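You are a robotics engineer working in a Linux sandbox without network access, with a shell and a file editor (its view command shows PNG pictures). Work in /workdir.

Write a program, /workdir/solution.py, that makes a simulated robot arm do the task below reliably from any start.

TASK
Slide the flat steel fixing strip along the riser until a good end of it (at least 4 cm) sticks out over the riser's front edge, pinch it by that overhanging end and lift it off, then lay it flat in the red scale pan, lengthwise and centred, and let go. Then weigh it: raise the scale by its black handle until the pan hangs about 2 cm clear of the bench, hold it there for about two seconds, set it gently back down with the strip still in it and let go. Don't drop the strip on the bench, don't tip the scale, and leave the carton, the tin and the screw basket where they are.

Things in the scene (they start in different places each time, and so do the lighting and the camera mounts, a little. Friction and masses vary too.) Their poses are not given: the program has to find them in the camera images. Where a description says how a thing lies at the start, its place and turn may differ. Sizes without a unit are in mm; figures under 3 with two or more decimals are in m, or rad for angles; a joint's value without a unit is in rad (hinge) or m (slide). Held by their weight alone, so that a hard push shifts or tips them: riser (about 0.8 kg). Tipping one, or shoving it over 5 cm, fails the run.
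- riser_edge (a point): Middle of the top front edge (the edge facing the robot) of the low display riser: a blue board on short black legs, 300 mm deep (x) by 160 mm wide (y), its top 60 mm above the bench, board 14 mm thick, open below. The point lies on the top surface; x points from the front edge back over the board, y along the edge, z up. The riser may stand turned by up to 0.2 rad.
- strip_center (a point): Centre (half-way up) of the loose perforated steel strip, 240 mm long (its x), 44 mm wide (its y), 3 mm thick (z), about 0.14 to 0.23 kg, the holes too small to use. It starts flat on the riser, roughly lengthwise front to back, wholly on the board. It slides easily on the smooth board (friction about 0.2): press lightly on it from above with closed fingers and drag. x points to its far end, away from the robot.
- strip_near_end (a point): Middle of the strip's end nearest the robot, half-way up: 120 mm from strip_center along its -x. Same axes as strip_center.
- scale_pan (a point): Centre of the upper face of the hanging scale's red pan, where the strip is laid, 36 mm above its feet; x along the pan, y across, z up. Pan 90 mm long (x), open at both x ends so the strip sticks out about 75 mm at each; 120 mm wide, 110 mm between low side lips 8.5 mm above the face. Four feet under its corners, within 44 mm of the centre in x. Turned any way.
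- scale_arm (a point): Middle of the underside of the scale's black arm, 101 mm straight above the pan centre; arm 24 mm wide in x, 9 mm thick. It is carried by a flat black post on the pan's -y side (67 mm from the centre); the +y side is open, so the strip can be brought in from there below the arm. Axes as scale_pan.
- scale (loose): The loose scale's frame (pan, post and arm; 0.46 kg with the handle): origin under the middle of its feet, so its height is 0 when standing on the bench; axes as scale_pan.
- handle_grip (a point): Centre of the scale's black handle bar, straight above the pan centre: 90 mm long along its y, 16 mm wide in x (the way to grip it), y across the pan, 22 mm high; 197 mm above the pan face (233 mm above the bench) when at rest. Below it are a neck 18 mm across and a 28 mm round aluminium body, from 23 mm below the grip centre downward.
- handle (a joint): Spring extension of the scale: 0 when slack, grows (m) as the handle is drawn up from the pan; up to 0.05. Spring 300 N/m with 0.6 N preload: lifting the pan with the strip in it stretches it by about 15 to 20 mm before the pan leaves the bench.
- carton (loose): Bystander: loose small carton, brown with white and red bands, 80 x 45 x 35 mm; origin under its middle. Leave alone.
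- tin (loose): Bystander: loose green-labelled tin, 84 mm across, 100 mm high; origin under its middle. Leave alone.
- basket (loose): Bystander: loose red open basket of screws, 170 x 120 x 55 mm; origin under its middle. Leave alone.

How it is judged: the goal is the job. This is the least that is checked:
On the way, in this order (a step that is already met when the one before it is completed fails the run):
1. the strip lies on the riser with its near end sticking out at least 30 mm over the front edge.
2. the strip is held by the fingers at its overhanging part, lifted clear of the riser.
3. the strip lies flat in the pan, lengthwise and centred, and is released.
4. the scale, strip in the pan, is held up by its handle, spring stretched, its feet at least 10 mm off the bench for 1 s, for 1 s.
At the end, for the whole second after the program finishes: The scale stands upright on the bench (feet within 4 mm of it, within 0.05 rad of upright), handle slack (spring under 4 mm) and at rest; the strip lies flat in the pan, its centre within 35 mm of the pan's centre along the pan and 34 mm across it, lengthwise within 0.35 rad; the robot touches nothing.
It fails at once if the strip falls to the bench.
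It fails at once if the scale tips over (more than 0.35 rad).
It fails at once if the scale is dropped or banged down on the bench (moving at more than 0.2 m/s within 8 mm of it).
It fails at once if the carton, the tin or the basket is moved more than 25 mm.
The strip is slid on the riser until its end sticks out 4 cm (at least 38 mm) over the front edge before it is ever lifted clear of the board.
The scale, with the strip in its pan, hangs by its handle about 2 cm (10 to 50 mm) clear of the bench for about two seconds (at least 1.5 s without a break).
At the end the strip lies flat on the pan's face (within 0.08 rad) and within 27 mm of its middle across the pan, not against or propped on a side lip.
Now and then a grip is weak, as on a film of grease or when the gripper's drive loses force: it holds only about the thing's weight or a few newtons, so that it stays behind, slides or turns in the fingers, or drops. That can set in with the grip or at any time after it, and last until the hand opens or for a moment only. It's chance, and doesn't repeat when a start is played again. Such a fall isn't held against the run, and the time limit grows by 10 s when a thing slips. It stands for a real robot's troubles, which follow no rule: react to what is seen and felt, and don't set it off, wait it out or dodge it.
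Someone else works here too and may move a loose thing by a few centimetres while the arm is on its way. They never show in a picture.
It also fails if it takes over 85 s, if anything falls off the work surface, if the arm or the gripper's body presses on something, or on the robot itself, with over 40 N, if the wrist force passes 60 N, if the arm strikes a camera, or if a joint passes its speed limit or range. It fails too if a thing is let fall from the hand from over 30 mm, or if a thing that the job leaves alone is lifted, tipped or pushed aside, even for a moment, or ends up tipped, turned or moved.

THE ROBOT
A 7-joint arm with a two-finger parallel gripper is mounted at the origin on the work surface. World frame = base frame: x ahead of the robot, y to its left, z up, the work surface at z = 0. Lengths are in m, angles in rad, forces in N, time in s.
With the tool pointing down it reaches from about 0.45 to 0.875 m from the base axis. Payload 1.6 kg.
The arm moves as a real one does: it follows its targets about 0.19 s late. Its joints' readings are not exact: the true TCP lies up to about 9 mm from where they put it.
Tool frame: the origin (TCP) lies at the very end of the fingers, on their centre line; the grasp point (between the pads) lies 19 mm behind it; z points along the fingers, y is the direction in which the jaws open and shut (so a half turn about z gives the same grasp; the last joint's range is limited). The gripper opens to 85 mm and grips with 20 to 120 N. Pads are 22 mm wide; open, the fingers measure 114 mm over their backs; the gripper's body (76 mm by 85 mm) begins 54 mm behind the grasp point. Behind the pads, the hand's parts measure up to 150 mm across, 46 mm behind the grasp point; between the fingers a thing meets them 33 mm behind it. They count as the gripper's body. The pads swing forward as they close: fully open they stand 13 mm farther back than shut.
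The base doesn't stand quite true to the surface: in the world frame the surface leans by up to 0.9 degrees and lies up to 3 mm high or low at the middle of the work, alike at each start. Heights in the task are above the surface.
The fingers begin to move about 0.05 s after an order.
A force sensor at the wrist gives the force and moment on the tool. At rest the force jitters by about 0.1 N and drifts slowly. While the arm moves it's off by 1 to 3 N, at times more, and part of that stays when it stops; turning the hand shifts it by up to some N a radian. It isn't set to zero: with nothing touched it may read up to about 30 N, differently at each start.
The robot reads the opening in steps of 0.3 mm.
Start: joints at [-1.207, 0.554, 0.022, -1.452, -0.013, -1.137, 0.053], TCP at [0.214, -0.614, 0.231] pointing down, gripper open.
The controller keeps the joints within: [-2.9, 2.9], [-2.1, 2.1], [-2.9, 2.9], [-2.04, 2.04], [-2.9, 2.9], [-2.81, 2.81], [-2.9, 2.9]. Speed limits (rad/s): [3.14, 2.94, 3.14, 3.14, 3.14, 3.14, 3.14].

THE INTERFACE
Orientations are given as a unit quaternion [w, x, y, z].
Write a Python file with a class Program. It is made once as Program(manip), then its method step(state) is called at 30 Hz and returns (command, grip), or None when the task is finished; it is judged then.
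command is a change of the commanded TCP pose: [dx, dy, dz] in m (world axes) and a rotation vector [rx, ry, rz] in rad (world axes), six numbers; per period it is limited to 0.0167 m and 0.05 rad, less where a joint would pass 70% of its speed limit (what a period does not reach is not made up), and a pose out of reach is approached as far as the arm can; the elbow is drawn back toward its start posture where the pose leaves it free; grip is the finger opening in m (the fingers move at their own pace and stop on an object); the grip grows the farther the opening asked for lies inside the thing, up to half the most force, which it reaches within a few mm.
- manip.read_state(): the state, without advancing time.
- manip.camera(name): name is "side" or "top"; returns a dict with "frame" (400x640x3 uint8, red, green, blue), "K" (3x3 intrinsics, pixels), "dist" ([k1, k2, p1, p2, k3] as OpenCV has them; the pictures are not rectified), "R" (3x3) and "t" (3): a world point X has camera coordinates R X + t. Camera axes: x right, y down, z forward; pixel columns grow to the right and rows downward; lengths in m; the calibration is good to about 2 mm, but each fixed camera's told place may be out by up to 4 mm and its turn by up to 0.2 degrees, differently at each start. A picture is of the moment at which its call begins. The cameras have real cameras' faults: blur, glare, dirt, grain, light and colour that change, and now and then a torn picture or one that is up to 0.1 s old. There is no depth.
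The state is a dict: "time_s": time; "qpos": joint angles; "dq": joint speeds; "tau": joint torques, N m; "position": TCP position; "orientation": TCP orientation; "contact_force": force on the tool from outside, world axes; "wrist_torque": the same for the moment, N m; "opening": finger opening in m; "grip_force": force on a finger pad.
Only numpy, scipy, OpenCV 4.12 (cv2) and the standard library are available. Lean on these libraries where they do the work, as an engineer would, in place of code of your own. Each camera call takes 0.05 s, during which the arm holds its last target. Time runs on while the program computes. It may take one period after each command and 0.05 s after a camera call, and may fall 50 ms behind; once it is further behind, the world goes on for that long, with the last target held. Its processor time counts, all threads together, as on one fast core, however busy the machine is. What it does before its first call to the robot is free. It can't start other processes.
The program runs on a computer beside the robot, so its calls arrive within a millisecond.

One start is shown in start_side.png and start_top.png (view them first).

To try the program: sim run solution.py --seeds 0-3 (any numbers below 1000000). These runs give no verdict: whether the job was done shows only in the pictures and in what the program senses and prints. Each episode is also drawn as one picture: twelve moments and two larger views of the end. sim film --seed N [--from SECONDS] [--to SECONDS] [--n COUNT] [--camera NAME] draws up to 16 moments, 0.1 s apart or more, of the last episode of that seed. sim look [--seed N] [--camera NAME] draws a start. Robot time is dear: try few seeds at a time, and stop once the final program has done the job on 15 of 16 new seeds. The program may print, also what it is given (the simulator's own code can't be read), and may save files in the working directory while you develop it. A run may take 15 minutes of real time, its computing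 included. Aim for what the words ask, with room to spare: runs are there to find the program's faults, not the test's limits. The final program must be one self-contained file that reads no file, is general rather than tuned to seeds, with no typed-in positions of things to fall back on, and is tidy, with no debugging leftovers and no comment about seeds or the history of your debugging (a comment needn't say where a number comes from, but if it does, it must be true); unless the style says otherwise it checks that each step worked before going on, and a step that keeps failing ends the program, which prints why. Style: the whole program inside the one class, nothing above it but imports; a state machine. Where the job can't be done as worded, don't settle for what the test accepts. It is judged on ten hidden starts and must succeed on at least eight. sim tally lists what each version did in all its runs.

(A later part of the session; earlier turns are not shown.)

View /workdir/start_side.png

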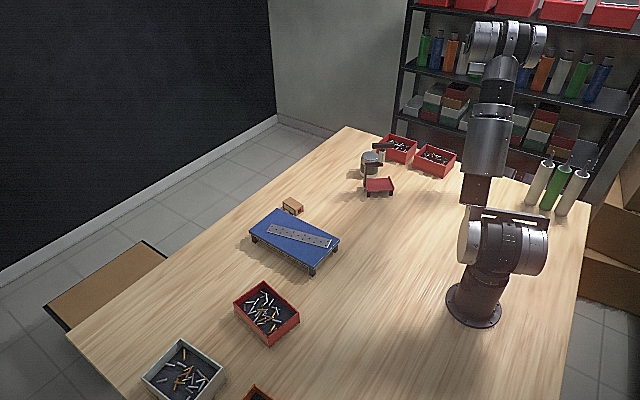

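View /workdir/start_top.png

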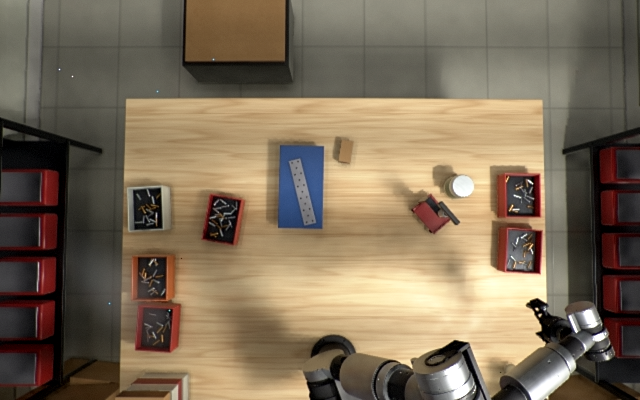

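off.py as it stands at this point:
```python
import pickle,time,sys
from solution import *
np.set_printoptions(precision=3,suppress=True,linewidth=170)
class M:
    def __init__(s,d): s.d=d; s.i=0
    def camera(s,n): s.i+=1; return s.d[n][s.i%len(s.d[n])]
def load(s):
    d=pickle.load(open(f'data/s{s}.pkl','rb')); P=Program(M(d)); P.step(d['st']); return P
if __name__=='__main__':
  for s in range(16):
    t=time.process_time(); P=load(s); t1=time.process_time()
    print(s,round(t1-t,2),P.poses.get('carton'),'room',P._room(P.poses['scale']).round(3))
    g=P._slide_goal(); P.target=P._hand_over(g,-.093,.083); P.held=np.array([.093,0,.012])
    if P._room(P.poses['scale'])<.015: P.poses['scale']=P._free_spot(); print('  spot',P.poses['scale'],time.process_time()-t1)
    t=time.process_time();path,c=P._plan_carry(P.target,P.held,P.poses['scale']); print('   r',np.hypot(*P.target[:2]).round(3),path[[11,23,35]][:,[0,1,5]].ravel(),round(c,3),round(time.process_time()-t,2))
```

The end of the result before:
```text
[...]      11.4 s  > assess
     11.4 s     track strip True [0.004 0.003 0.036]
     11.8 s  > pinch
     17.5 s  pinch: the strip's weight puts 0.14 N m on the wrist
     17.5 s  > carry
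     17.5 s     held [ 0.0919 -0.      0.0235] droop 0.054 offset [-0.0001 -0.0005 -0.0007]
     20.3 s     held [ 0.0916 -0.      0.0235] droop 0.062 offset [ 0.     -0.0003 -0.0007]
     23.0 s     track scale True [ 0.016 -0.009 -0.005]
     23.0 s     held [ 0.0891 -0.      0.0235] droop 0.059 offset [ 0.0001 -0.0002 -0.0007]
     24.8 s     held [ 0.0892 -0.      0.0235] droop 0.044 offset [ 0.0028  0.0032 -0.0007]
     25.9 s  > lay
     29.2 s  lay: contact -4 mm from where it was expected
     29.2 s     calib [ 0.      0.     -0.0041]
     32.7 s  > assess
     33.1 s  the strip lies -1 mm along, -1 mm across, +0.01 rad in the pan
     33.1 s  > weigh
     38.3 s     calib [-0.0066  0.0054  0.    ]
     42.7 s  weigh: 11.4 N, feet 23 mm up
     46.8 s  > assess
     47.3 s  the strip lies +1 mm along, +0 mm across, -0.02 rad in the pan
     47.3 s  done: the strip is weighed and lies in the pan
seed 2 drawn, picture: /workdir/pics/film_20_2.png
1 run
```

View /workdir/pics/film_20_2.png

```bash
cd /workdir; cat > lg.py <<'E'
import pickle,numpy as np,sys
np.set_printoptions(precision=4,suppress=True,linewidth=190)
log,looks=pickle.load(open(f'data/r{sys.argv[1]}.pkl','rb'))
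a,b,k=float(sys.argv[2]),float(sys.argv[3]),int(sys.argv[4])
from scipy.spatial.transform import Rotation as Ro
for l in log[::k]:
    if a<=l['time_s']<=b:
        R=Ro.from_euler('z',l['target'][5]).as_matrix()
        print(l['cur'][:5],'%.2f'%l['time_s'],l['target'][[0,1,2,5]].round(3),((l['position']-l['offset'][:3]-l['target'][:3])*1000).round(1),(l['contact_force']@R).round(1),(l['wrist_torque']@R).round(2),'g %.1f o %.1f F %.1f'%(l['grip']*1000,l['opening']*1000,l['grip_force']))
E
cat > ov.py <<'E'
import pickle,sys
from solution import *
from off import M
def view(L,key='after'):
    P=Program(M(L['shots'])); P.state=L['st']; P.offset=L['offset']; P.side_shifts=L['shifts']; P.poses=dict(L.get(key,L['before'])); P.target=L['target']; P.held=L['held']; P.steel=L['steel']; P._look(); return P
if __name__=='__main__':
  log,looks=pickle.load(open(f'data/r{sys.argv[1]}.pkl','rb'))
  idx=[int(a) for a in sys.argv[2:]] or range(1,len(looks)); I=[]
  for i in idx:
    L=looks[i]; P=view(L)
    for v,n in zip(P.views,('top','side')):
        c=L['shots'][n][1]; f=cv2.undistort(c['frame'],np.array(c['K']),np.array(c['dist']))
        r,k=60,3; c=P._project(v,P.poses['strip'][None,:3]*(1,1,0)+(0,0,.08))[0].astype(int)
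        f=cv2.copyMakeBorder(f,r,r,r,r,0); im=cv2.resize(f[c[1]:c[1]+2*r,c[0]:c[0]+2*r,::-1],None,fx=k,fy=k,interpolation=cv2.INTER_CUBIC)
        for nm,po in P.poses.items():
            for q in (P._project(v,P._place(po,P._outline(v,nm,po,.008)[0]))-c+r+.5)*k-.5: cv2.circle(im,tuple(q.round().astype(int)),1,(0,255,0) if nm!='strip' else (255,0,255),-1)
        cv2.putText(im,'%d %s %.1f'%(i,L['cur'],L['st']['time_s']),(3,14),0,.5,(0,255,255)); I.append(im)
  while len(I)%4: I.append(I[0]*0)
  cv2.imwrite('m_a.png',np.vstack([np.hstack(I[i:i+4]) for i in range(0,len(I),4)]))
E
python3 ov.py 2; python3 lg.py 2 11.8 17.6 4; python3 lg.py 2 26 48 4
```

View /workdir/m_a.png

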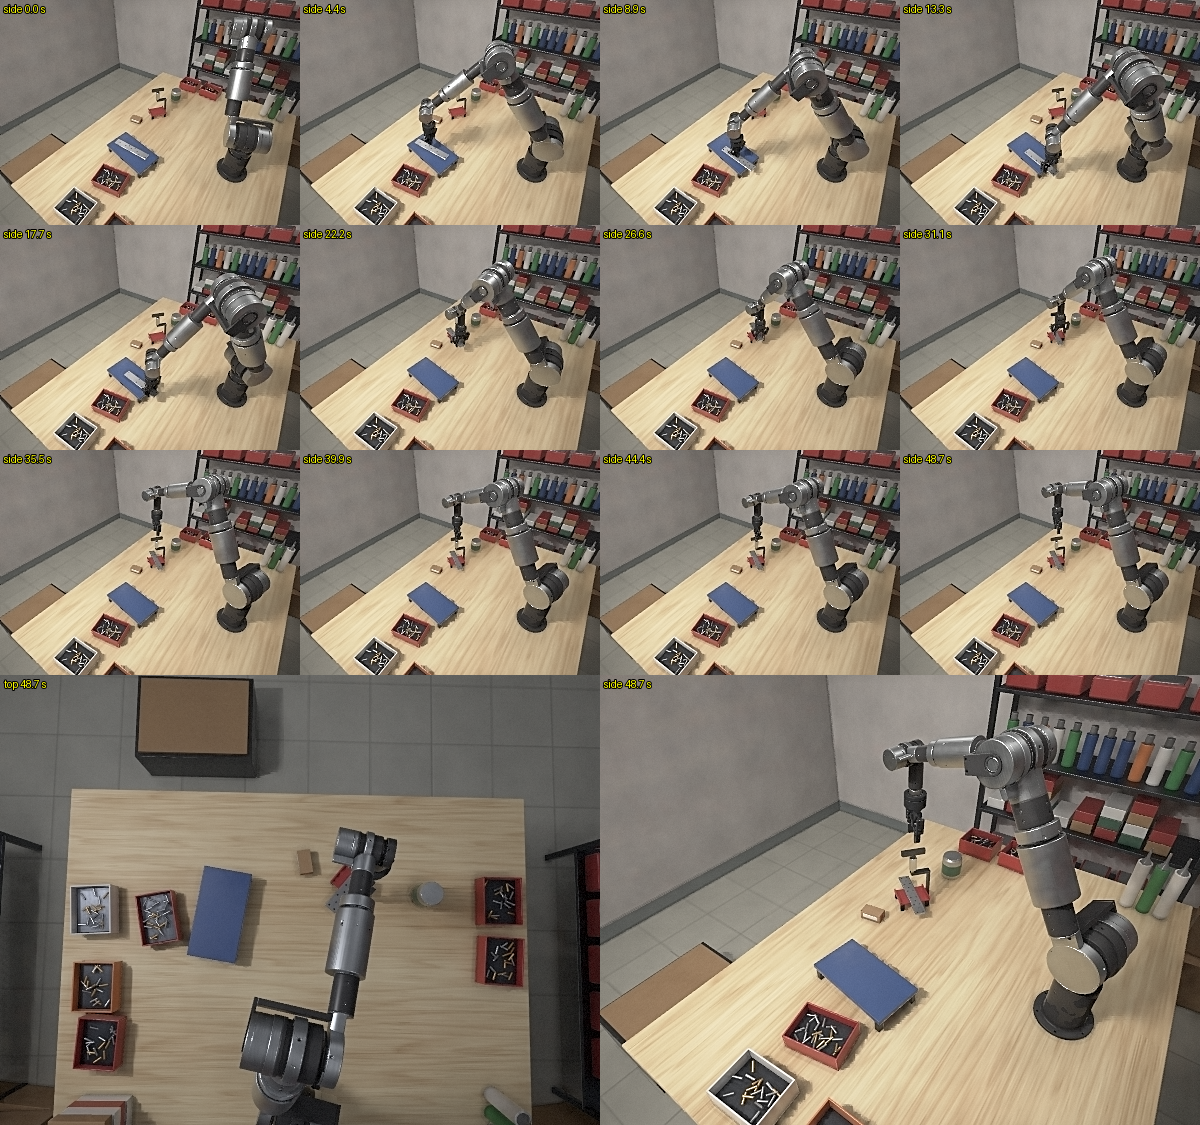

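```text
pinch 11.88 [ 0.36   0.311  0.099 -0.17 ] [-0.  -0.1  0.5] [ 0.3 -1.7 -8.8] [0.13 0.01 0.01] g 85.0 o 85.1 F 0.0
pinch 12.02 [ 0.362  0.311  0.092 -0.157] [-1.3  0.2  7.8] [ 0.2 -1.7 -8.8] [ 0.12 -0.01  0.01] g 85.0 o 85.1 F 0.0
pinch 12.15 [ 0.363  0.311  0.082 -0.14 ] [-2.3  1.2 14.8] [ 0.3 -0.7 -8.7] [ 0.13 -0.01 -0.01] g 85.0 o 85.1 F 0.0
pinch 12.28 [ 0.364  0.311  0.08  -0.135] [-1.8  0.8  8.7] [ 0.  -1.9 -8.2] [ 0.13 -0.01  0.01] g 85.0 o 85.1 F 0.0
pinch 12.42 [ 0.364  0.311  0.079 -0.135] [-0.9 -0.5  1.7] [-0.2 -1.4 -9. ] [ 0.14 -0.01  0.02] g 85.0 o 85.1 F 0.0
pinch 12.55 [ 0.364  0.311  0.079 -0.135] [-0.1 -0.6  0.3] [ 0.1 -1.9 -9.1] [ 0.15 -0.01  0.  ] g 85.0 o 85.1 F 0.0
pinch 12.68 [ 0.364  0.311  0.077 -0.135] [ 0.1 -0.1  2.3] [-0.4 -1.7 -8.5] [ 0.13 -0.01 -0.  ] g 85.0 o 85.1 F 0.0
pinch 12.82 [ 0.364  0.311  0.075 -0.135] [0.1 0.2 3.4] [-0.4 -1.4 -8.5] [ 0.16  0.01 -0.01] g 85.0 o 85.1 F 0.0
pinch 12.95 [ 0.364  0.311  0.073 -0.135] [-0.1  0.3  3.2] [ 0.2 -1.9 -8.7] [0.14 0.01 0.  ] g 85.0 o 85.1 F 0.0
pinch 13.08 [ 0.364  0.311  0.071 -0.135] [ 0.2 -0.2  3.1] [ 0.2 -1.4 -9. ] [ 0.12 -0.01 -0.01] g 85.0 o 85.1 F 0.0
pinch 13.22 [ 0.364  0.311  0.069 -0.135] [ 0.2 -0.3  3.1] [-0.3 -1.7 -9. ] [ 0.13 -0.01  0.01] g 85.0 o 85.1 F 0.0
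pinch 13.35 [ 0.364  0.311  0.067 -0.135] [ 0.  -0.1  3.2] [-0.  -1.5 -9.3] [ 0.14 -0.01 -0.01] g 85.0 o 85.1 F 0.0
pinch 13.48 [ 0.364  0.311  0.065 -0.135] [-0.  -0.   3.2] [-0.3 -1.6 -8.6] [ 0.15 -0.02 -0.  ] g 85.0 o 85.1 F 0.0
pinch 13.62 [ 0.364  0.311  0.063 -0.135] [-0.1 -0.   3.2] [ 0.2 -1.6 -8.6] [ 0.14 -0.01 -0.  ] g 85.0 o 85.1 F 0.0
pinch 13.75 [ 0.364  0.311  0.061 -0.135] [-0.1  0.   3.2] [ 0.1 -1.4 -9.2] [ 0.14 -0.01 -0.  ] g 85.0 o 85.1 F 0.0
pinch 13.88 [ 0.364  0.311  0.059 -0.135] [-0.1 -0.   3.2] [ 0.  -1.3 -8.9] [ 0.15 -0.    0.01] g 85.0 o 85.1 F 0.0
pinch 14.02 [ 0.364  0.311  0.057 -0.135] [-0.1 -0.   3.2] [-0.3 -1.9 -9.2] [ 0.15 -0.01  0.02] g 85.0 o 85.1 F 0.0
pinch 14.15 [ 0.364  0.311  0.055 -0.135] [-0.1 -0.   3.2] [ 0.4 -1.3 -8.6] [0.14 0.   0.01] g 85.0 o 85.1 F 0.0
pinch 14.28 [ 0.364  0.311  0.053 -0.135] [-0.1 -0.   3.2] [-0.1 -1.3 -9.1] [ 0.14 -0.02 -0.01] g 85.0 o 85.1 F 0.0
pinch 14.42 [ 0.364  0.311  0.051 -0.135] [-0.1 -0.   3.2] [ 0.3 -1.3 -8.8] [ 0.13 -0.01  0.01] g 85.0 o 85.1 F 0.0
pinch 14.55 [ 0.364  0.311  0.049 -0.135] [-0.1 -0.   3.2] [-0.4 -1.3 -9.1] [ 0.14 -0.01  0.  ] g 85.0 o 85.1 F 0.0
pinch 14.68 [ 0.364  0.311  0.047 -0.135] [-0.1 -0.   3.2] [ 0.1 -1.4 -8.8] [ 0.14 -0.    0.01] g 85.0 o 85.1 F 0.0
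pinch 14.82 [ 0.364  0.311  0.045 -0.135] [-0.1 -0.   3.2] [-0.5 -1.6 -9. ] [ 0.14 -0.01 -0.  ] g 85.0 o 85.1 F 0.0
pinch 14.95 [ 0.364  0.311  0.043 -0.135] [-0.1 -0.   3.2] [-0.3 -1.6 -8.8] [ 0.14 -0.02 -0.  ] g 85.0 o 85.1 F 0.0
pinch 15.08 [ 0.364  0.311  0.041 -0.135] [-0.1 -0.   3.2] [-0.7 -1.1 -8.7] [ 0.13 -0.02  0.  ] g 85.0 o 85.1 F 0.0
pinch 15.22 [ 0.364  0.311  0.039 -0.135] [-0.1 -0.   3.2] [-0.2 -1.1 -9.1] [ 0.14 -0.02 -0.02] g 85.0 o 85.1 F 0.0
pinch 15.35 [ 0.364  0.311  0.038 -0.135] [-0.1 -0.   2.7] [-0.3 -1.1 -8.6] [ 0.15 -0.01  0.01] g 85.0 o 85.1 F 0.0
pinch 15.48 [ 0.364  0.311  0.038 -0.135] [-0.1 -0.1  0.9] [-0.3 -1.4 -7.9] [ 0.14 -0.02 -0.01] g 79.7 o 85.1 F 0.0
pinch 15.62 [ 0.364  0.311  0.038 -0.135] [-0.1 -0.1  0.1] [-0.3 -1.1 -8.5] [ 0.14 -0.01 -0.  ] g 69.1 o 75.9 F 0.0
pinch 15.75 [ 0.364  0.311  0.038 -0.135] [-0.  -0.   0.1] [-0.5 -1.2 -8.6] [ 0.13 -0.02 -0.  ] g 58.5 o 65.3 F 0.0
pinch 15.88 [ 0.364  0.311  0.038 -0.135] [-0.   0.   0.1] [-0.3 -1.1 -8.7] [ 0.13 -0.02 -0.01] g 47.9 o 54.7 F 0.0
pinch 16.02 [ 0.364  0.311  0.038 -0.135] [-0.   0.   0.1] [ 0.4 -1.3 -7.8] [-0.   -0.07  0.02] g 37.0 o 43.9 F 0.9
pinch 16.15 [ 0.364  0.311  0.038 -0.135] [0.  0.1 0.1] [-1.3 -1.1 -3.6] [ 0.13  0.07 -0.02] g 25.0 o 42.0 F 59.9
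pinch 16.28 [ 0.364  0.311  0.038 -0.135] [0.  0.1 0.1] [-1.2 -1.  -3.8] [ 0.14  0.08 -0.  ] g 25.0 o 42.0 F 59.9
pinch 16.42 [ 0.364  0.311  0.038 -0.135] [0.  0.1 0.1] [-1.3 -1.  -3.4] [ 0.13  0.06 -0.01] g 25.0 o 42.0 F 59.9
pinch 16.55 [ 0.364  0.311  0.04  -0.135] [ 0.   0.1 -2.2] [-1.1 -1.1 -3.6] [ 0.12  0.07 -0.02] g 25.0 o 42.0 F 59.9
pinch 16.68 [ 0.364  0.311  0.048 -0.135] [-0.  -0.  -9.6] [ 0.3 -0.2 -6.2] [ 0.31 -0.14  0.04] g 25.0 o 42.0 F 60.1
pinch 16.82 [ 0.364  0.311  0.056 -0.135] [ -1.7  -1.3 -13.6] [ -0.9  -2.1 -10.3] [ 0.15  0.07 -0.  ] g 25.0 o 42.0 F 60.7
pinch 16.95 [ 0.364  0.311  0.064 -0.135] [ -0.9  -0.6 -13.2] [  0.5  -1.7 -10.4] [ 0.14  0.12 -0.  ] g 25.0 o 42.0 F 60.8
pinch 17.08 [ 0.364  0.311  0.071 -0.135] [ -0.3  -0.1 -11.2] [ -0.1  -0.1 -10.4] [0.15 0.14 0.01] g 25.0 o 42.0 F 60.8
pinch 17.22 [ 0.364  0.311  0.072 -0.135] [-0.1  0.1 -4.7] [ -0.4  -1.  -10.7] [ 0.14  0.13 -0.01] g 25.0 o 42.0 F 60.8
pinch 17.35 [ 0.364  0.311  0.072 -0.135] [ 0.   0.2 -0.9] [ -0.3  -0.7 -10.4] [ 0.16  0.12 -0.01] g 25.0 o 42.0 F 60.8
pinch 17.48 [ 0.364  0.311  0.072 -0.135] [-0.2 -0.1 -0.4] [ -0.   -1.3 -11.2] [0.14 0.13 0.01] g 25.0 o 42.0 F 60.8
lay 26.05 [ 0.589 -0.124  0.069 -0.682] [-0.2 -0.3  2.4] [  1.2  -1.2 -10.2] [0.15 0.16 0.03] g 25.0 o 42.0 F 60.8
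lay 26.18 [ 0.589 -0.124  0.062 -0.682] [ 0.1 -0.1  9.4] [  1.1  -2.  -10.4] [0.16 0.14 0.02] g 25.0 o 42.0 F 60.8
lay 26.32 [ 0.589 -0.124  0.054 -0.682] [ 0.7 -0.2 13.4] [  0.7  -2.1 -10.7] [0.15 0.14 0.01] g 25.0 o 42.0 F 60.8
lay 26.45 [ 0.589 -0.124  0.046 -0.682] [ 0.1 -0.1 13. ] [  1.2  -1.7 -10.8] [0.15 0.14 0.02] g 25.0 o 42.0 F 60.8
lay 26.58 [ 0.589 -0.124  0.038 -0.682] [-0.1 -0.  12.5] [  1.4  -2.  -11.3] [0.15 0.14 0.02] g 25.0 o 42.0 F 60.8
lay 26.72 [ 0.589 -0.124  0.03  -0.682] [-0.1 -0.1 12. ] [  1.1  -1.6 -10.7] [0.15 0.13 0.04] g 25.0 o 42.0 F 60.8
lay 26.85 [ 0.589 -0.124  0.028 -0.682] [-0.1 -0.   6.4] [  1.4  -2.1 -10.3] [0.15 0.15 0.02] g 25.0 o 42.0 F 60.8
lay 26.98 [ 0.589 -0.124  0.028 -0.682] [-0.4  0.   1.4] [  0.4  -1.7 -11.4] [0.15 0.15 0.01] g 25.0 o 42.0 F 60.8
lay 27.12 [ 0.589 -0.124  0.028 -0.682] [-0.1 -0.1  0.3] [  0.9  -1.8 -10.8] [0.15 0.13 0.01] g 25.0 o 42.0 F 60.8
lay 27.25 [ 0.589 -0.124  0.027 -0.682] [-0.1 -0.   0.9] [  1.2  -1.6 -10.7] [0.16 0.13 0.02] g 25.0 o 42.0 F 60.8
lay 27.38 [ 0.589 -0.124  0.026 -0.682] [-0.1 -0.   1.8] [  0.6  -1.7 -10.8] [0.14 0.15 0.02] g 25.0 o 42.0 F 60.8
lay 27.52 [ 0.589 -0.124  0.024 -0.682] [ 0.2 -0.1  2.6] [  1.1  -1.6 -10.4] [0.15 0.14 0.01] g 25.0 o 42.0 F 60.8
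lay 27.65 [ 0.589 -0.124  0.023 -0.682] [ 0.2 -0.1  2.6] [  1.   -2.  -10.3] [0.15 0.12 0.02] g 25.0 o 42.0 F 60.8
lay 27.78 [ 0.589 -0.124  0.022 -0.682] [-0.  -0.   2.3] [  1.3  -1.5 -10.2] [0.13 0.15 0.03] g 25.0 o 42.0 F 60.8
lay 27.92 [ 0.589 -0.124  0.02  -0.682] [-0.1 -0.   2.2] [  0.9  -1.7 -10.6] [0.14 0.14 0.02] g 25.0 o 42.0 F 60.8
lay 28.05 [ 0.589 -0.124  0.019 -0.682] [-0.1 -0.   2.2] [  1.1  -1.8 -10.9] [0.15 0.14 0.01] g 25.0 o 42.0 F 60.8
lay 28.18 [ 0.589 -0.124  0.018 -0.682] [-0.1 -0.   2.2] [  1.   -1.5 -10.2] [0.14 0.14 0.03] g 25.0 o 42.0 F 60.8
lay 28.32 [ 0.589 -0.124  0.016 -0.682] [-0.1 -0.   2.2] [  1.1  -1.8 -10.3] [0.16 0.13 0.03] g 25.0 o 42.0 F 60.8
lay 28.45 [ 0.589 -0.124  0.015 -0.682] [-0.1 -0.   2.2] [  1.2  -1.2 -10.5] [0.15 0.14 0.01] g 25.0 o 42.0 F 60.8
lay 28.58 [ 0.589 -0.124  0.014 -0.682] [-0.1 -0.   2.1] [  1.5  -1.4 -10.5] [0.14 0.13 0.02] g 25.0 o 42.0 F 60.8
lay 28.72 [ 0.589 -0.124  0.012 -0.682] [-0.1 -0.   2.1] [  2.2  -1.4 -10.4] [0.15 0.16 0.04] g 25.0 o 42.0 F 60.8
lay 28.85 [ 0.589 -0.124  0.011 -0.682] [-0.1 -0.   2.1] [ 1.3 -1.2 -9.9] [0.13 0.14 0.01] g 25.0 o 42.0 F 60.8
lay 28.98 [ 0.589 -0.124  0.01  -0.682] [-0.  -0.   2.2] [ 1.  -1.1 -9.8] [0.15 0.1  0.03] g 25.0 o 42.0 F 60.8
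lay 29.12 [ 0.589 -0.124  0.008 -0.682] [ 0.  -0.1  2.2] [ 1.3 -1.6 -9.9] [0.15 0.09 0.02] g 25.0 o 42.0 F 60.8
lay 29.25 [ 0.589 -0.124  0.014 -0.682] [ 0.  -0.1 -0.5] [ 0.1 -2.1 -6. ] [0.14 0.14 0.02] g 25.0 o 42.0 F 61.0
lay 29.38 [ 0.589 -0.124  0.014 -0.682] [ 0.  -0.1 -0.7] [ 0.  -2.  -5.5] [0.16 0.11 0.02] g 25.0 o 42.0 F 61.0
lay 29.52 [ 0.589 -0.124  0.014 -0.682] [ 0.  -0.1 -0.7] [ 0.2 -1.8 -5.4] [0.19 0.07 0.02] g 42.8 o 42.0 F 61.0
lay 29.65 [ 0.589 -0.124  0.014 -0.682] [-0.1 -0.1 -0.5] [ 1.1 -2.  -8.3] [ 0.14 -0.    0.02] g 49.2 o 45.3 F 0.0
lay 29.78 [ 0.589 -0.124  0.014 -0.682] [-0.3 -0.  -0.5] [ 0.9 -1.8 -8.7] [ 0.14 -0.    0.02] g 55.6 o 51.8 F 0.0
lay 29.92 [ 0.589 -0.124  0.014 -0.682] [-0.1 -0.1 -0.2] [ 0.9 -2.1 -9. ] [ 0.14 -0.    0.01] g 62.0 o 58.3 F 0.0
lay 30.05 [ 0.589 -0.124  0.014 -0.682] [-0.1 -0.  -0.1] [ 1.1 -2.  -8.5] [ 0.13 -0.02  0.01] g 62.0 o 62.1 F 0.0
lay 30.18 [ 0.589 -0.124  0.016 -0.682] [-0.1 -0.  -2.4] [ 0.8 -1.8 -8.9] [ 0.15 -0.01  0.02] g 62.0 o 62.1 F 0.0
lay 30.32 [ 0.589 -0.124  0.027 -0.682] [ -0.1  -0.  -11.5] [ 1.4 -1.6 -9.3] [0.14 0.   0.02] g 62.0 o 62.1 F 0.0
lay 30.45 [ 0.589 -0.124  0.042 -0.682] [ -1.1   0.1 -21.4] [ 1.4 -2.  -9.7] [ 0.15 -0.    0.02] g 62.0 o 62.1 F 0.0
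lay 30.58 [ 0.589 -0.124  0.058 -0.682] [ -1.    0.2 -24.7] [ 2.1 -1.2 -9.8] [ 0.14 -0.01  0.02] g 62.0 o 62.1 F 0.0
lay 30.72 [ 0.589 -0.124  0.074 -0.682] [  0.    0.1 -24.7] [ 0.4 -2.5 -8.6] [ 0.15 -0.    0.02] g 62.0 o 62.1 F 0.0
lay 30.85 [ 0.589 -0.124  0.09  -0.682] [  0.2   0.2 -24.9] [ 1.4 -2.  -9.2] [0.16 0.   0.  ] g 62.0 o 62.1 F 0.0
lay 30.98 [ 0.589 -0.124  0.104 -0.682] [  0.   -0.4 -22.8] [ 1.4 -2.7 -8.8] [ 0.14 -0.    0.02] g 62.0 o 62.1 F 0.0
lay 31.12 [ 0.589 -0.124  0.109 -0.682] [  0.1  -0.6 -13.8] [ 1.7 -1.8 -8.9] [ 0.15 -0.01  0.02] g 62.0 o 62.1 F 0.0
lay 31.25 [ 0.589 -0.124  0.11  -0.682] [ 0.3 -0.5 -4.3] [ 1.5 -1.8 -8.8] [ 0.16 -0.03  0.01] g 62.0 o 62.1 F 0.0
lay 31.38 [ 0.589 -0.124  0.11  -0.682] [-0.1 -0.6 -1.4] [ 1.4 -1.4 -8.8] [0.16 0.   0.01] g 62.0 o 62.1 F 0.0
lay 31.52 [ 0.589 -0.124  0.119 -0.682] [-0.6 -0.5 -9.1] [ 1.3 -1.2 -9.5] [0.14 0.   0.02] g 62.0 o 62.1 F 0.0
lay 31.65 [ 0.589 -0.124  0.144 -0.682] [ -0.8   0.5 -30.4] [ 1.8 -1.5 -8.8] [ 0.14 -0.01  0.04] g 62.0 o 62.1 F 0.0
lay 31.78 [ 0.589 -0.124  0.177 -0.682] [ -0.6   0.8 -46.9] [ 1.7 -2.2 -9. ] [ 0.15 -0.    0.01] g 62.0 o 62.1 F 0.0
lay 31.92 [ 0.589 -0.124  0.21  -0.682] [  0.2   0.8 -51.5] [ 1.3 -1.4 -9. ] [ 0.15 -0.    0.01] g 62.0 o 62.1 F 0.0
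lay 32.05 [ 0.589 -0.124  0.243 -0.682] [  0.7   0.7 -52.2] [ 0.7 -1.1 -8.9] [ 0.15 -0.    0.03] g 62.0 o 62.1 F 0.0
lay 32.18 [ 0.589 -0.124  0.273 -0.682] [  0.8   0.7 -48.8] [ 0.4 -0.2 -9.7] [ 0.13 -0.01  0.  ] g 62.0 o 62.1 F 0.0
lay 32.32 [ 0.589 -0.124  0.288 -0.682] [  0.9   0.7 -31.9] [ 0.3 -0.5 -8.2] [ 0.16 -0.    0.02] g 62.0 o 62.1 F 0.0
lay 32.45 [ 0.589 -0.124  0.29  -0.682] [  1.    0.6 -10.8] [ 0.3 -1.2 -8.3] [0.15 0.   0.01] g 62.0 o 62.1 F 0.0
lay 32.58 [ 0.589 -0.124  0.29  -0.682] [ 0.4  0.5 -2.3] [ 1.  -2.1 -8.6] [ 0.16 -0.01  0.01] g 62.0 o 62.1 F 0.0
weigh 33.14 [ 0.589 -0.124  0.29  -0.682] [-0.1 -0.  -0.2] [ 1.1 -1.6 -9.1] [ 0.15 -0.02  0.01] g 65.0 o 62.1 F 0.0
weigh 33.27 [ 0.59  -0.125  0.29  -0.656] [-1.3  0.8 -0.1] [ 0.9 -1.8 -9. ] [ 0.16 -0.01  0.02] g 65.0 o 65.0 F 0.0
weigh 33.41 [ 0.596 -0.129  0.29  -0.547] [-5.9  4.1  0.3] [ 0.4 -1.6 -9.6] [ 0.16 -0.02  0.02] g 65.0 o 65.0 F 0.0
weigh 33.54 [ 0.603 -0.135  0.29  -0.379] [-10.5   7.6   1.6] [-0.9 -1.8 -8.3] [ 0.13 -0.04  0.02] g 65.0 o 65.0 F 0.0
weigh 33.67 [ 0.611 -0.141  0.29  -0.206] [-12.3   9.3   1.7] [-0.4 -1.9 -8.6] [ 0.15 -0.02  0.01] g 65.0 o 65.0 F 0.0
weigh 33.81 [ 0.619 -0.147  0.29  -0.032] [-12.7   9.8   1.5] [-0.8 -1.6 -8.9] [ 0.14 -0.06  0.  ] g 65.0 o 65.0 F 0.0
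weigh 33.94 [ 0.627 -0.153  0.29   0.141] [-12.8   9.9   1.4] [-0.2 -3.  -9.4] [ 0.13 -0.04 -0.01] g 65.0 o 65.0 F 0.0
weigh 34.08 [ 0.635 -0.159  0.29   0.314] [-12.7  10.1   1.4] [ 0.3 -1.4 -7.4] [ 0.15 -0.06  0.01] g 65.0 o 65.0 F 0.0
weigh 34.21 [ 0.643 -0.165  0.29   0.488] [-12.6  10.2   1.4] [-0.2 -0.5 -8.6] [ 0.14 -0.05 -0.01] g 65.0 o 65.0 F 0.0
weigh 34.34 [ 0.651 -0.172  0.29   0.661] [-12.5  10.4   1.5] [-1.8 -0.1 -7.9] [ 0.12 -0.06 -0.01] g 65.0 o 65.0 F 0.0
weigh 34.48 [ 0.658 -0.178  0.285  0.811] [-11.4   9.7   6.5] [-1.8  0.1 -9.5] [ 0.14 -0.06 -0.01] g 65.0 o 65.0 F 0.0
weigh 34.61 [ 0.661 -0.18   0.273  0.881] [-7.   6.2 15.8] [-1.4  0.5 -8.7] [ 0.12 -0.03 -0.02] g 65.0 o 65.0 F 0.0
weigh 34.74 [ 0.661 -0.181  0.268  0.888] [-3.   2.1 12.7] [-2.1  1.3 -9.9] [ 0.11 -0.02 -0.02] g 65.0 o 65.0 F 0.0
weigh 34.88 [ 0.661 -0.181  0.268  0.888] [-0.3  0.4  5.3] [-2.  -0.3 -8.5] [ 0.14 -0.04 -0.02] g 65.0 o 65.0 F 0.0
weigh 35.01 [ 0.661 -0.181  0.268  0.888] [-0.3 -1.6  2.2] [-1.8  0.8 -9.1] [ 0.13 -0.01 -0.03] g 65.0 o 65.0 F 0.0
weigh 35.44 [ 0.661 -0.181  0.268  0.888] [-0.2  0.1  0.1] [-1.5  0.  -8.8] [ 0.15 -0.03 -0.02] g 65.0 o 65.0 F 0.0
weigh 35.58 [ 0.661 -0.181  0.268  0.888] [-0.2  0.   0.2] [-1.7  0.  -9. ] [ 0.15 -0.03 -0.02] g 65.0 o 65.0 F 0.0
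weigh 35.71 [ 0.661 -0.181  0.265  0.888] [-0.1 -0.   3.4] [-1.4 -0.1 -9. ] [ 0.14 -0.03 -0.01] g 65.0 o 65.0 F 0.0
weigh 35.84 [ 0.661 -0.181  0.258  0.888] [0.4 0.1 8.7] [-1.2  0.2 -8.7] [ 0.14 -0.02 -0.02] g 65.0 o 65.0 F 0.0
weigh 35.98 [ 0.661 -0.181  0.251  0.888] [ 0.8  0.1 10.8] [-1.5  0.5 -8.5] [ 0.14 -0.02 -0.03] g 65.0 o 65.0 F 0.0
weigh 36.11 [ 0.661 -0.181  0.245  0.888] [ 0.3  0.2 10.6] [-1.1  1.4 -9.3] [ 0.13 -0.01 -0.02] g 65.0 o 65.0 F 0.0
weigh 36.24 [ 0.661 -0.181  0.238  0.888] [ 0.1  0.2 10.5] [-1.3  0.3 -8.8] [ 0.12 -0.   -0.01] g 65.0 o 65.0 F 0.0
weigh 36.38 [ 0.661 -0.182  0.231  0.888] [ 0.1  0.3 10.6] [-1.6  1.  -8.6] [ 0.13 -0.   -0.03] g 65.0 o 65.0 F 0.0
weigh 36.51 [ 0.661 -0.182  0.225  0.888] [0.1 0.2 9.9] [-1.8  0.5 -8.8] [ 0.14 -0.03 -0.04] g 65.0 o 65.0 F 0.0
weigh 36.64 [ 0.661 -0.182  0.224  0.888] [-0.1  0.1  4.9] [-1.8  0.2 -8.7] [ 0.12 -0.02 -0.02] g 65.0 o 65.0 F 0.0
weigh 36.77 [ 0.661 -0.182  0.224  0.888] [-0.2  0.   1.1] [-1.1  0.2 -9.2] [ 0.14 -0.01 -0.02] g 62.0 o 65.0 F 0.0
weigh 36.91 [ 0.661 -0.182  0.224  0.888] [-0.2  0.   0.3] [-1.5 -0.1 -9.1] [ 0.15 -0.03 -0.02] g 50.0 o 57.7 F 0.0
weigh 37.04 [ 0.661 -0.182  0.224  0.888] [-0.6  0.1 -0.1] [-1.2  0.1 -8.6] [ 0.14 -0.02 -0.02] g 50.0 o 50.1 F 0.0
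weigh 37.17 [ 0.661 -0.182  0.224  0.888] [-0.6  0.1 -0.3] [-1.3  0.1 -9. ] [ 0.14 -0.02 -0.03] g 46.7 o 48.5 F 0.0
weigh 37.31 [ 0.661 -0.182  0.224  0.888] [-0.3  0.  -0.1] [-0.9  0.2 -8.7] [ 0.13 -0.04 -0.02] g 43.3 o 45.3 F 0.0
weigh 37.44 [ 0.661 -0.182  0.224  0.888] [-0.2  0.  -0.1] [-1.2  0.5 -8.8] [ 0.14 -0.01 -0.02] g 40.0 o 42.0 F 0.0
weigh 37.58 [ 0.661 -0.182  0.224  0.888] [-0.1 -0.  -0. ] [-0.9  0.1 -8.5] [ 0.14 -0.02 -0.03] g 36.7 o 38.8 F 0.0
weigh 37.71 [ 0.661 -0.182  0.224  0.888] [-0.1 -0.   0. ] [-1.1  0.3 -8.5] [ 0.12 -0.02 -0.02] g 33.3 o 35.2 F 0.0
weigh 37.84 [ 0.661 -0.182  0.224  0.888] [-0.  0.  0.] [-1.2  0.4 -7.8] [ 0.29 -0.01 -0.  ] g 34.0 o 32.0 F 0.5
weigh 37.98 [ 0.659 -0.18   0.224  0.888] [ 2.  -1.7  0. ] [-1.3  0.3 -8.4] [ 0.13 -0.04 -0.02] g 34.0 o 33.9 F 0.0
weigh 38.11 [ 0.655 -0.177  0.224  0.888] [ 5.4 -4.2 -0.3] [-1.7 -0.6 -8.8] [ 0.12 -0.04 -0.04] g 34.0 o 33.9 F 0.0
weigh 38.24 [ 0.654 -0.176  0.224  0.888] [ 2.9 -2.3 -1. ] [-2.   0.5 -8.4] [ 0.14 -0.02 -0.03] g 34.0 o 33.9 F 0.0
weigh 38.38 [ 0.661 -0.182  0.224  0.888] [ 0.9 -0.6  0.1] [-1.5  0.3 -8.8] [ 0.13 -0.03 -0.03] g 32.0 o 33.9 F 0.0
weigh 38.51 [ 0.661 -0.182  0.224  0.888] [ 0.3 -0.1  0.3] [-1.7  0.1 -9.3] [ 0.13 -0.03 -0.04] g 28.0 o 30.4 F 0.0
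weigh 38.64 [ 0.661 -0.182  0.224  0.888] [ 0.  -0.1  0.3] [-1.5  0.4 -9. ] [ 0.14 -0.01 -0.03] g 24.0 o 26.3 F 0.0
weigh 38.77 [ 0.661 -0.182  0.224  0.888] [-0.2 -0.   0.3] [-1.3  0.4 -8.8] [ 0.15 -0.02 -0.03] g 20.0 o 22.2 F 0.0
weigh 38.91 [ 0.661 -0.182  0.224  0.888] [-0.5  0.   0.4] [-1.3  0.4 -8.8] [ 0.12 -0.03 -0.02] g 16.0 o 18.4 F 0.0
weigh 39.04 [ 0.661 -0.182  0.224  0.888] [-0.2 -0.2  0.5] [-2.4 -0.1 -6.5] [0.3  0.18 0.2 ] g 12.0 o 15.2 F 42.5
weigh 39.17 [ 0.661 -0.182  0.224  0.888] [-0.1 -0.3  0.5] [-2.6  0.6 -5.2] [0.46 0.16 0.21] g 0.0 o 14.6 F 59.3
weigh 39.31 [ 0.661 -0.182  0.224  0.888] [-0.1 -0.3  0.4] [-2.9  0.7 -4.2] [0.48 0.23 0.22] g 0.0 o 14.6 F 59.5
weigh 39.44 [ 0.661 -0.182  0.224  0.888] [-0.1 -0.3  0.4] [-3.2  0.6 -3.7] [0.5  0.27 0.22] g 0.0 o 14.6 F 59.6
weigh 39.58 [ 0.661 -0.182  0.224  0.888] [-0.1 -0.3  0.1] [-3.3  0.7 -3.7] [0.5  0.25 0.24] g 0.0 o 14.6 F 59.6
weigh 39.71 [ 0.661 -0.182  0.228  0.888] [-0.1 -0.3 -3.5] [-2.9  0.3 -5.1] [0.43 0.24 0.22] g 0.0 o 14.6 F 59.5
weigh 39.84 [ 0.661 -0.182  0.233  0.888] [-0.5  0.1 -8.3] [ -2.6   0.3 -10.8] [0.14 0.17 0.03] g 0.0 o 14.6 F 58.4
weigh 39.98 [ 0.661 -0.182  0.239  0.888] [ -0.4   0.1 -10.4] [ -2.4  -0.3 -11.8] [ 0.09  0.14 -0.01] g 0.0 o 14.6 F 58.3
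weigh 40.11 [ 0.661 -0.182  0.244  0.888] [-0.4  0.3 -9.8] [ -2.    0.4 -13.5] [ 0.2   0.15 -0.01] g 0.0 o 14.6 F 58.3
weigh 40.24 [ 0.661 -0.182  0.249  0.888] [-0.4  0.4 -9.3] [ -1.7   0.4 -14.7] [ 0.22  0.09 -0.01] g 0.0 o 14.6 F 58.3
weigh 40.38 [ 0.661 -0.182  0.255  0.888] [-0.1  0.5 -9.1] [ -0.8   0.  -15.4] [ 0.17 -0.08 -0.02] g 0.0 o 14.6 F 58.4
weigh 40.51 [ 0.661 -0.182  0.26   0.888] [-0.1  0.2 -8.7] [ -2.2   0.7 -15.3] [ 0.16 -0.07 -0.02] g 0.0 o 14.6 F 58.4
weigh 40.64 [ 0.661 -0.182  0.263  0.888] [-0.1  0.1 -6.1] [ -1.    0.7 -15.4] [ 0.19 -0.05 -0.02] g 0.0 o 14.6 F 58.4
weigh 40.77 [ 0.661 -0.182  0.263  0.888] [ 0.  -0.  -1.9] [ -1.2   0.3 -15. ] [ 0.15 -0.04 -0.01] g 0.0 o 14.6 F 58.4
weigh 40.91 [ 0.661 -0.182  0.263  0.888] [-0.  -0.  -0.4] [ -1.1   0.4 -15.3] [ 0.16 -0.04 -0.03] g 0.0 o 14.6 F 58.4
weigh 41.04 [ 0.661 -0.182  0.263  0.888] [-0.1  0.  -0.1] [ -1.4   0.3 -15.4] [ 0.17 -0.04 -0.01] g 0.0 o 14.6 F 58.4
weigh 41.17 [ 0.661 -0.182  0.263  0.888] [-0.1 -0.   0.1] [ -1.5   0.4 -15.4] [ 0.16 -0.04 -0.02] g 0.0 o 14.6 F 58.4
weigh 41.31 [ 0.661 -0.182  0.263  0.888] [-0.1 -0.   0.2] [ -1.3   0.3 -15.3] [ 0.17 -0.03 -0.01] g 0.0 o 14.6 F 58.4
weigh 41.44 [ 0.661 -0.182  0.263  0.888] [-0.1 -0.   0.3] [ -1.6   0.3 -15.3] [ 0.18 -0.04 -0.02] g 0.0 o 14.6 F 58.4
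weigh 41.58 [ 0.661 -0.182  0.263  0.888] [-0.1 -0.   0.5] [ -1.3  -0.1 -15.5] [ 0.18 -0.05 -0.02] g 0.0 o 14.6 F 58.4
weigh 41.71 [ 0.661 -0.182  0.263  0.888] [-0.1 -0.   0.6] [ -1.3   0.3 -15.4] [ 0.15 -0.04 -0.02] g 0.0 o 14.6 F 58.4
weigh 41.84 [ 0.661 -0.182  0.263  0.888] [-0.  -0.   0.6] [ -1.6   0.3 -15.5] [ 0.17 -0.04 -0.02] g 0.0 o 14.6 F 58.4
weigh 41.98 [ 0.661 -0.182  0.263  0.888] [-0.1 -0.   0.3] [ -1.5   0.6 -15.4] [ 0.17 -0.03 -0.  ] g 0.0 o 14.6 F 58.4
weigh 42.11 [ 0.661 -0.182  0.263  0.888] [-0.1 -0.   0.1] [ -1.4   0.6 -15.4] [ 0.17 -0.04 -0.01] g 0.0 o 14.6 F 58.4
weigh 42.54 [ 0.661 -0.182  0.263  0.888] [-0. -0.  0.] [ -1.4   0.5 -15.2] [ 0.16 -0.03 -0.01] g 0.0 o 14.6 F 58.4
weigh 42.67 [ 0.661 -0.182  0.263  0.888] [-0.1 -0.   0. ] [ -1.6   0.3 -15. ] [ 0.17 -0.04 -0.02] g 0.0 o 14.6 F 58.4
weigh 42.81 [ 0.661 -0.182  0.262  0.888] [-0.2 -0.   1.2] [ -1.5   0.5 -15.1] [ 0.19 -0.05 -0.04] g 0.0 o 14.6 F 58.4
weigh 42.94 [ 0.661 -0.182  0.258  0.888] [-0.2  0.   4.7] [ -1.7   0.3 -15. ] [ 0.17 -0.04 -0.02] g 0.0 o 14.6 F 58.4
weigh 43.08 [ 0.661 -0.182  0.254  0.888] [ 0.7 -0.3  6.8] [ -1.4   0.3 -14.8] [ 0.08 -0.1  -0.02] g 0.0 o 14.6 F 58.4
weigh 43.21 [ 0.661 -0.182  0.25   0.888] [ 0.1 -0.1  6.6] [ -1.4   0.4 -15.1] [ 0.19 -0.03 -0.02] g 0.0 o 14.6 F 58.4
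weigh 43.34 [ 0.661 -0.182  0.246  0.888] [ 0.  -0.   6.4] [ -1.1   0.5 -15.1] [ 0.15 -0.06 -0.04] g 0.0 o 14.6 F 58.4
weigh 43.48 [ 0.661 -0.182  0.242  0.888] [-0.  -0.   6.4] [ -0.7   0.  -14.6] [ 0.16 -0.04 -0.03] g 0.0 o 14.6 F 58.4
weigh 43.61 [ 0.661 -0.182  0.238  0.888] [-0.  -0.   6.4] [ -1.1  -0.  -15. ] [ 0.15 -0.03 -0.01] g 0.0 o 14.6 F 58.4
weigh 43.74 [ 0.661 -0.182  0.234  0.888] [-0.  -0.1  6.4] [ -1.3   0.1 -14.3] [ 0.14 -0.05 -0.01] g 0.0 o 14.6 F 58.4
weigh 43.88 [ 0.661 -0.182  0.23   0.888] [ 0.1 -0.1  6.6] [ -1.4  -0.2 -13.1] [ 0.19 -0.03 -0.03] g 0.0 o 14.6 F 58.6
weigh 44.01 [ 0.661 -0.182  0.227  0.888] [ 0.1 -0.1  5.6] [ -2.1  -0.4 -12.3] [ 0.23 -0.05 -0.02] g 0.0 o 14.6 F 58.8
weigh 44.14 [ 0.661 -0.182  0.227  0.888] [ 0.2 -0.1  2.3] [ -1.3  -0.2 -11.5] [ 0.19 -0.06 -0.03] g 0.0 o 14.6 F 58.9
weigh 44.27 [ 0.661 -0.182  0.227  0.888] [ 0.2 -0.1  0.8] [ -1.1  -0.1 -10.9] [ 0.17 -0.07 -0.02] g 0.0 o 14.6 F 58.9
weigh 44.41 [ 0.661 -0.182  0.226  0.888] [ 0.1 -0.1  1.5] [ -1.5   0.1 -10.7] [ 0.17 -0.09 -0.05] g 0.0 o 14.6 F 58.9
weigh 44.54 [ 0.661 -0.182  0.225  0.888] [ 0.1 -0.1  1.9] [ -1.7  -0.1 -10.6] [ 0.14 -0.08 -0.05] g 0.0 o 14.6 F 58.9
weigh 44.67 [ 0.661 -0.182  0.224  0.888] [ 0.1 -0.1  1.9] [ -1.   -0.  -10.3] [ 0.08 -0.08 -0.03] g 0.0 o 14.6 F 59.0
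weigh 44.81 [ 0.661 -0.182  0.225  0.888] [ 0.2 -0.1  0. ] [-1.1 -0.3 -7.2] [ 0.09 -0.1  -0.03] g 0.0 o 14.6 F 59.5
weigh 44.94 [ 0.661 -0.182  0.225  0.888] [ 0.4 -0.3 -0.1] [-1.2 -0.1 -5.7] [ 0.19 -0.13 -0.04] g 0.0 o 14.6 F 59.7
weigh 45.08 [ 0.661 -0.182  0.225  0.888] [ 0.3 -0.3 -0.1] [-1.2 -0.4 -5.7] [ 0.1  -0.07 -0.04] g 4.9 o 14.6 F 59.7
weigh 45.21 [ 0.661 -0.182  0.225  0.888] [ 0.3 -0.2 -0.1] [-1.2 -0.4 -5.5] [ 0.04 -0.11 -0.02] g 11.4 o 14.6 F 59.8
weigh 45.34 [ 0.661 -0.182  0.225  0.888] [ 0.1 -0.1 -0.1] [-1.1 -0.6 -5.4] [-0.01 -0.12 -0.04] g 17.9 o 14.6 F 56.4
weigh 45.48 [ 0.661 -0.182  0.225  0.888] [-0.2  0.  -0.2] [-1.7  0.8 -9.1] [ 0.13 -0.01 -0.01] g 24.4 o 20.3 F 0.0
weigh 45.61 [ 0.661 -0.182  0.225  0.888] [-0.4  0.1 -0.2] [-1.5  0.3 -8.8] [ 0.14 -0.03 -0.03] g 37.7 o 27.4 F 0.0
weigh 45.74 [ 0.661 -0.182  0.225  0.888] [-0.4  0.1 -0.1] [-1.6  0.  -9. ] [ 0.14 -0.03 -0.01] g 53.3 o 42.8 F 0.0
weigh 45.88 [ 0.661 -0.182  0.225  0.888] [-0.4  0.  -0.1] [-1.5  0.2 -8.7] [ 0.14 -0.01 -0.02] g 65.0 o 58.3 F 0.0
weigh 46.01 [ 0.661 -0.182  0.225  0.888] [-0.4  0.1 -0.5] [-1.4  0.1 -9. ] [ 0.12 -0.04 -0.04] g 65.0 o 65.0 F 0.0
weigh 46.14 [ 0.661 -0.182  0.233  0.888] [-0.5  0.1 -8.7] [-1.6  0.2 -9. ] [ 0.14 -0.04 -0.02] g 65.0 o 65.0 F 0.0
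weigh 46.27 [ 0.661 -0.182  0.258  0.888] [ -0.8   0.1 -30.6] [ -1.7   0.5 -10.4] [ 0.14 -0.02 -0.02] g 65.0 o 65.0 F 0.0
weigh 46.41 [ 0.661 -0.182  0.282  0.888] [ -0.7   0.  -38.3] [-2.2  1.6 -9.4] [ 0.13 -0.02 -0.04] g 65.0 o 65.0 F 0.0
weigh 46.54 [ 0.661 -0.182  0.29   0.888] [  0.6   1.  -21.3] [-1.6  1.  -9.4] [ 0.13 -0.03 -0.04] g 65.0 o 65.0 F 0.0
weigh 46.67 [ 0.661 -0.182  0.29   0.888] [ 0.8  1.2 -5.8] [-1.8  0.2 -8.4] [ 0.13 -0.02 -0.02] g 65.0 o 65.0 F 0.0
weigh 46.81 [ 0.661 -0.182  0.29   0.888] [ 0.1  0.7 -1.7] [-1.8  0.3 -8.8] [ 0.13 -0.03 -0.01] g 65.0 o 65.0 F 0.0
```

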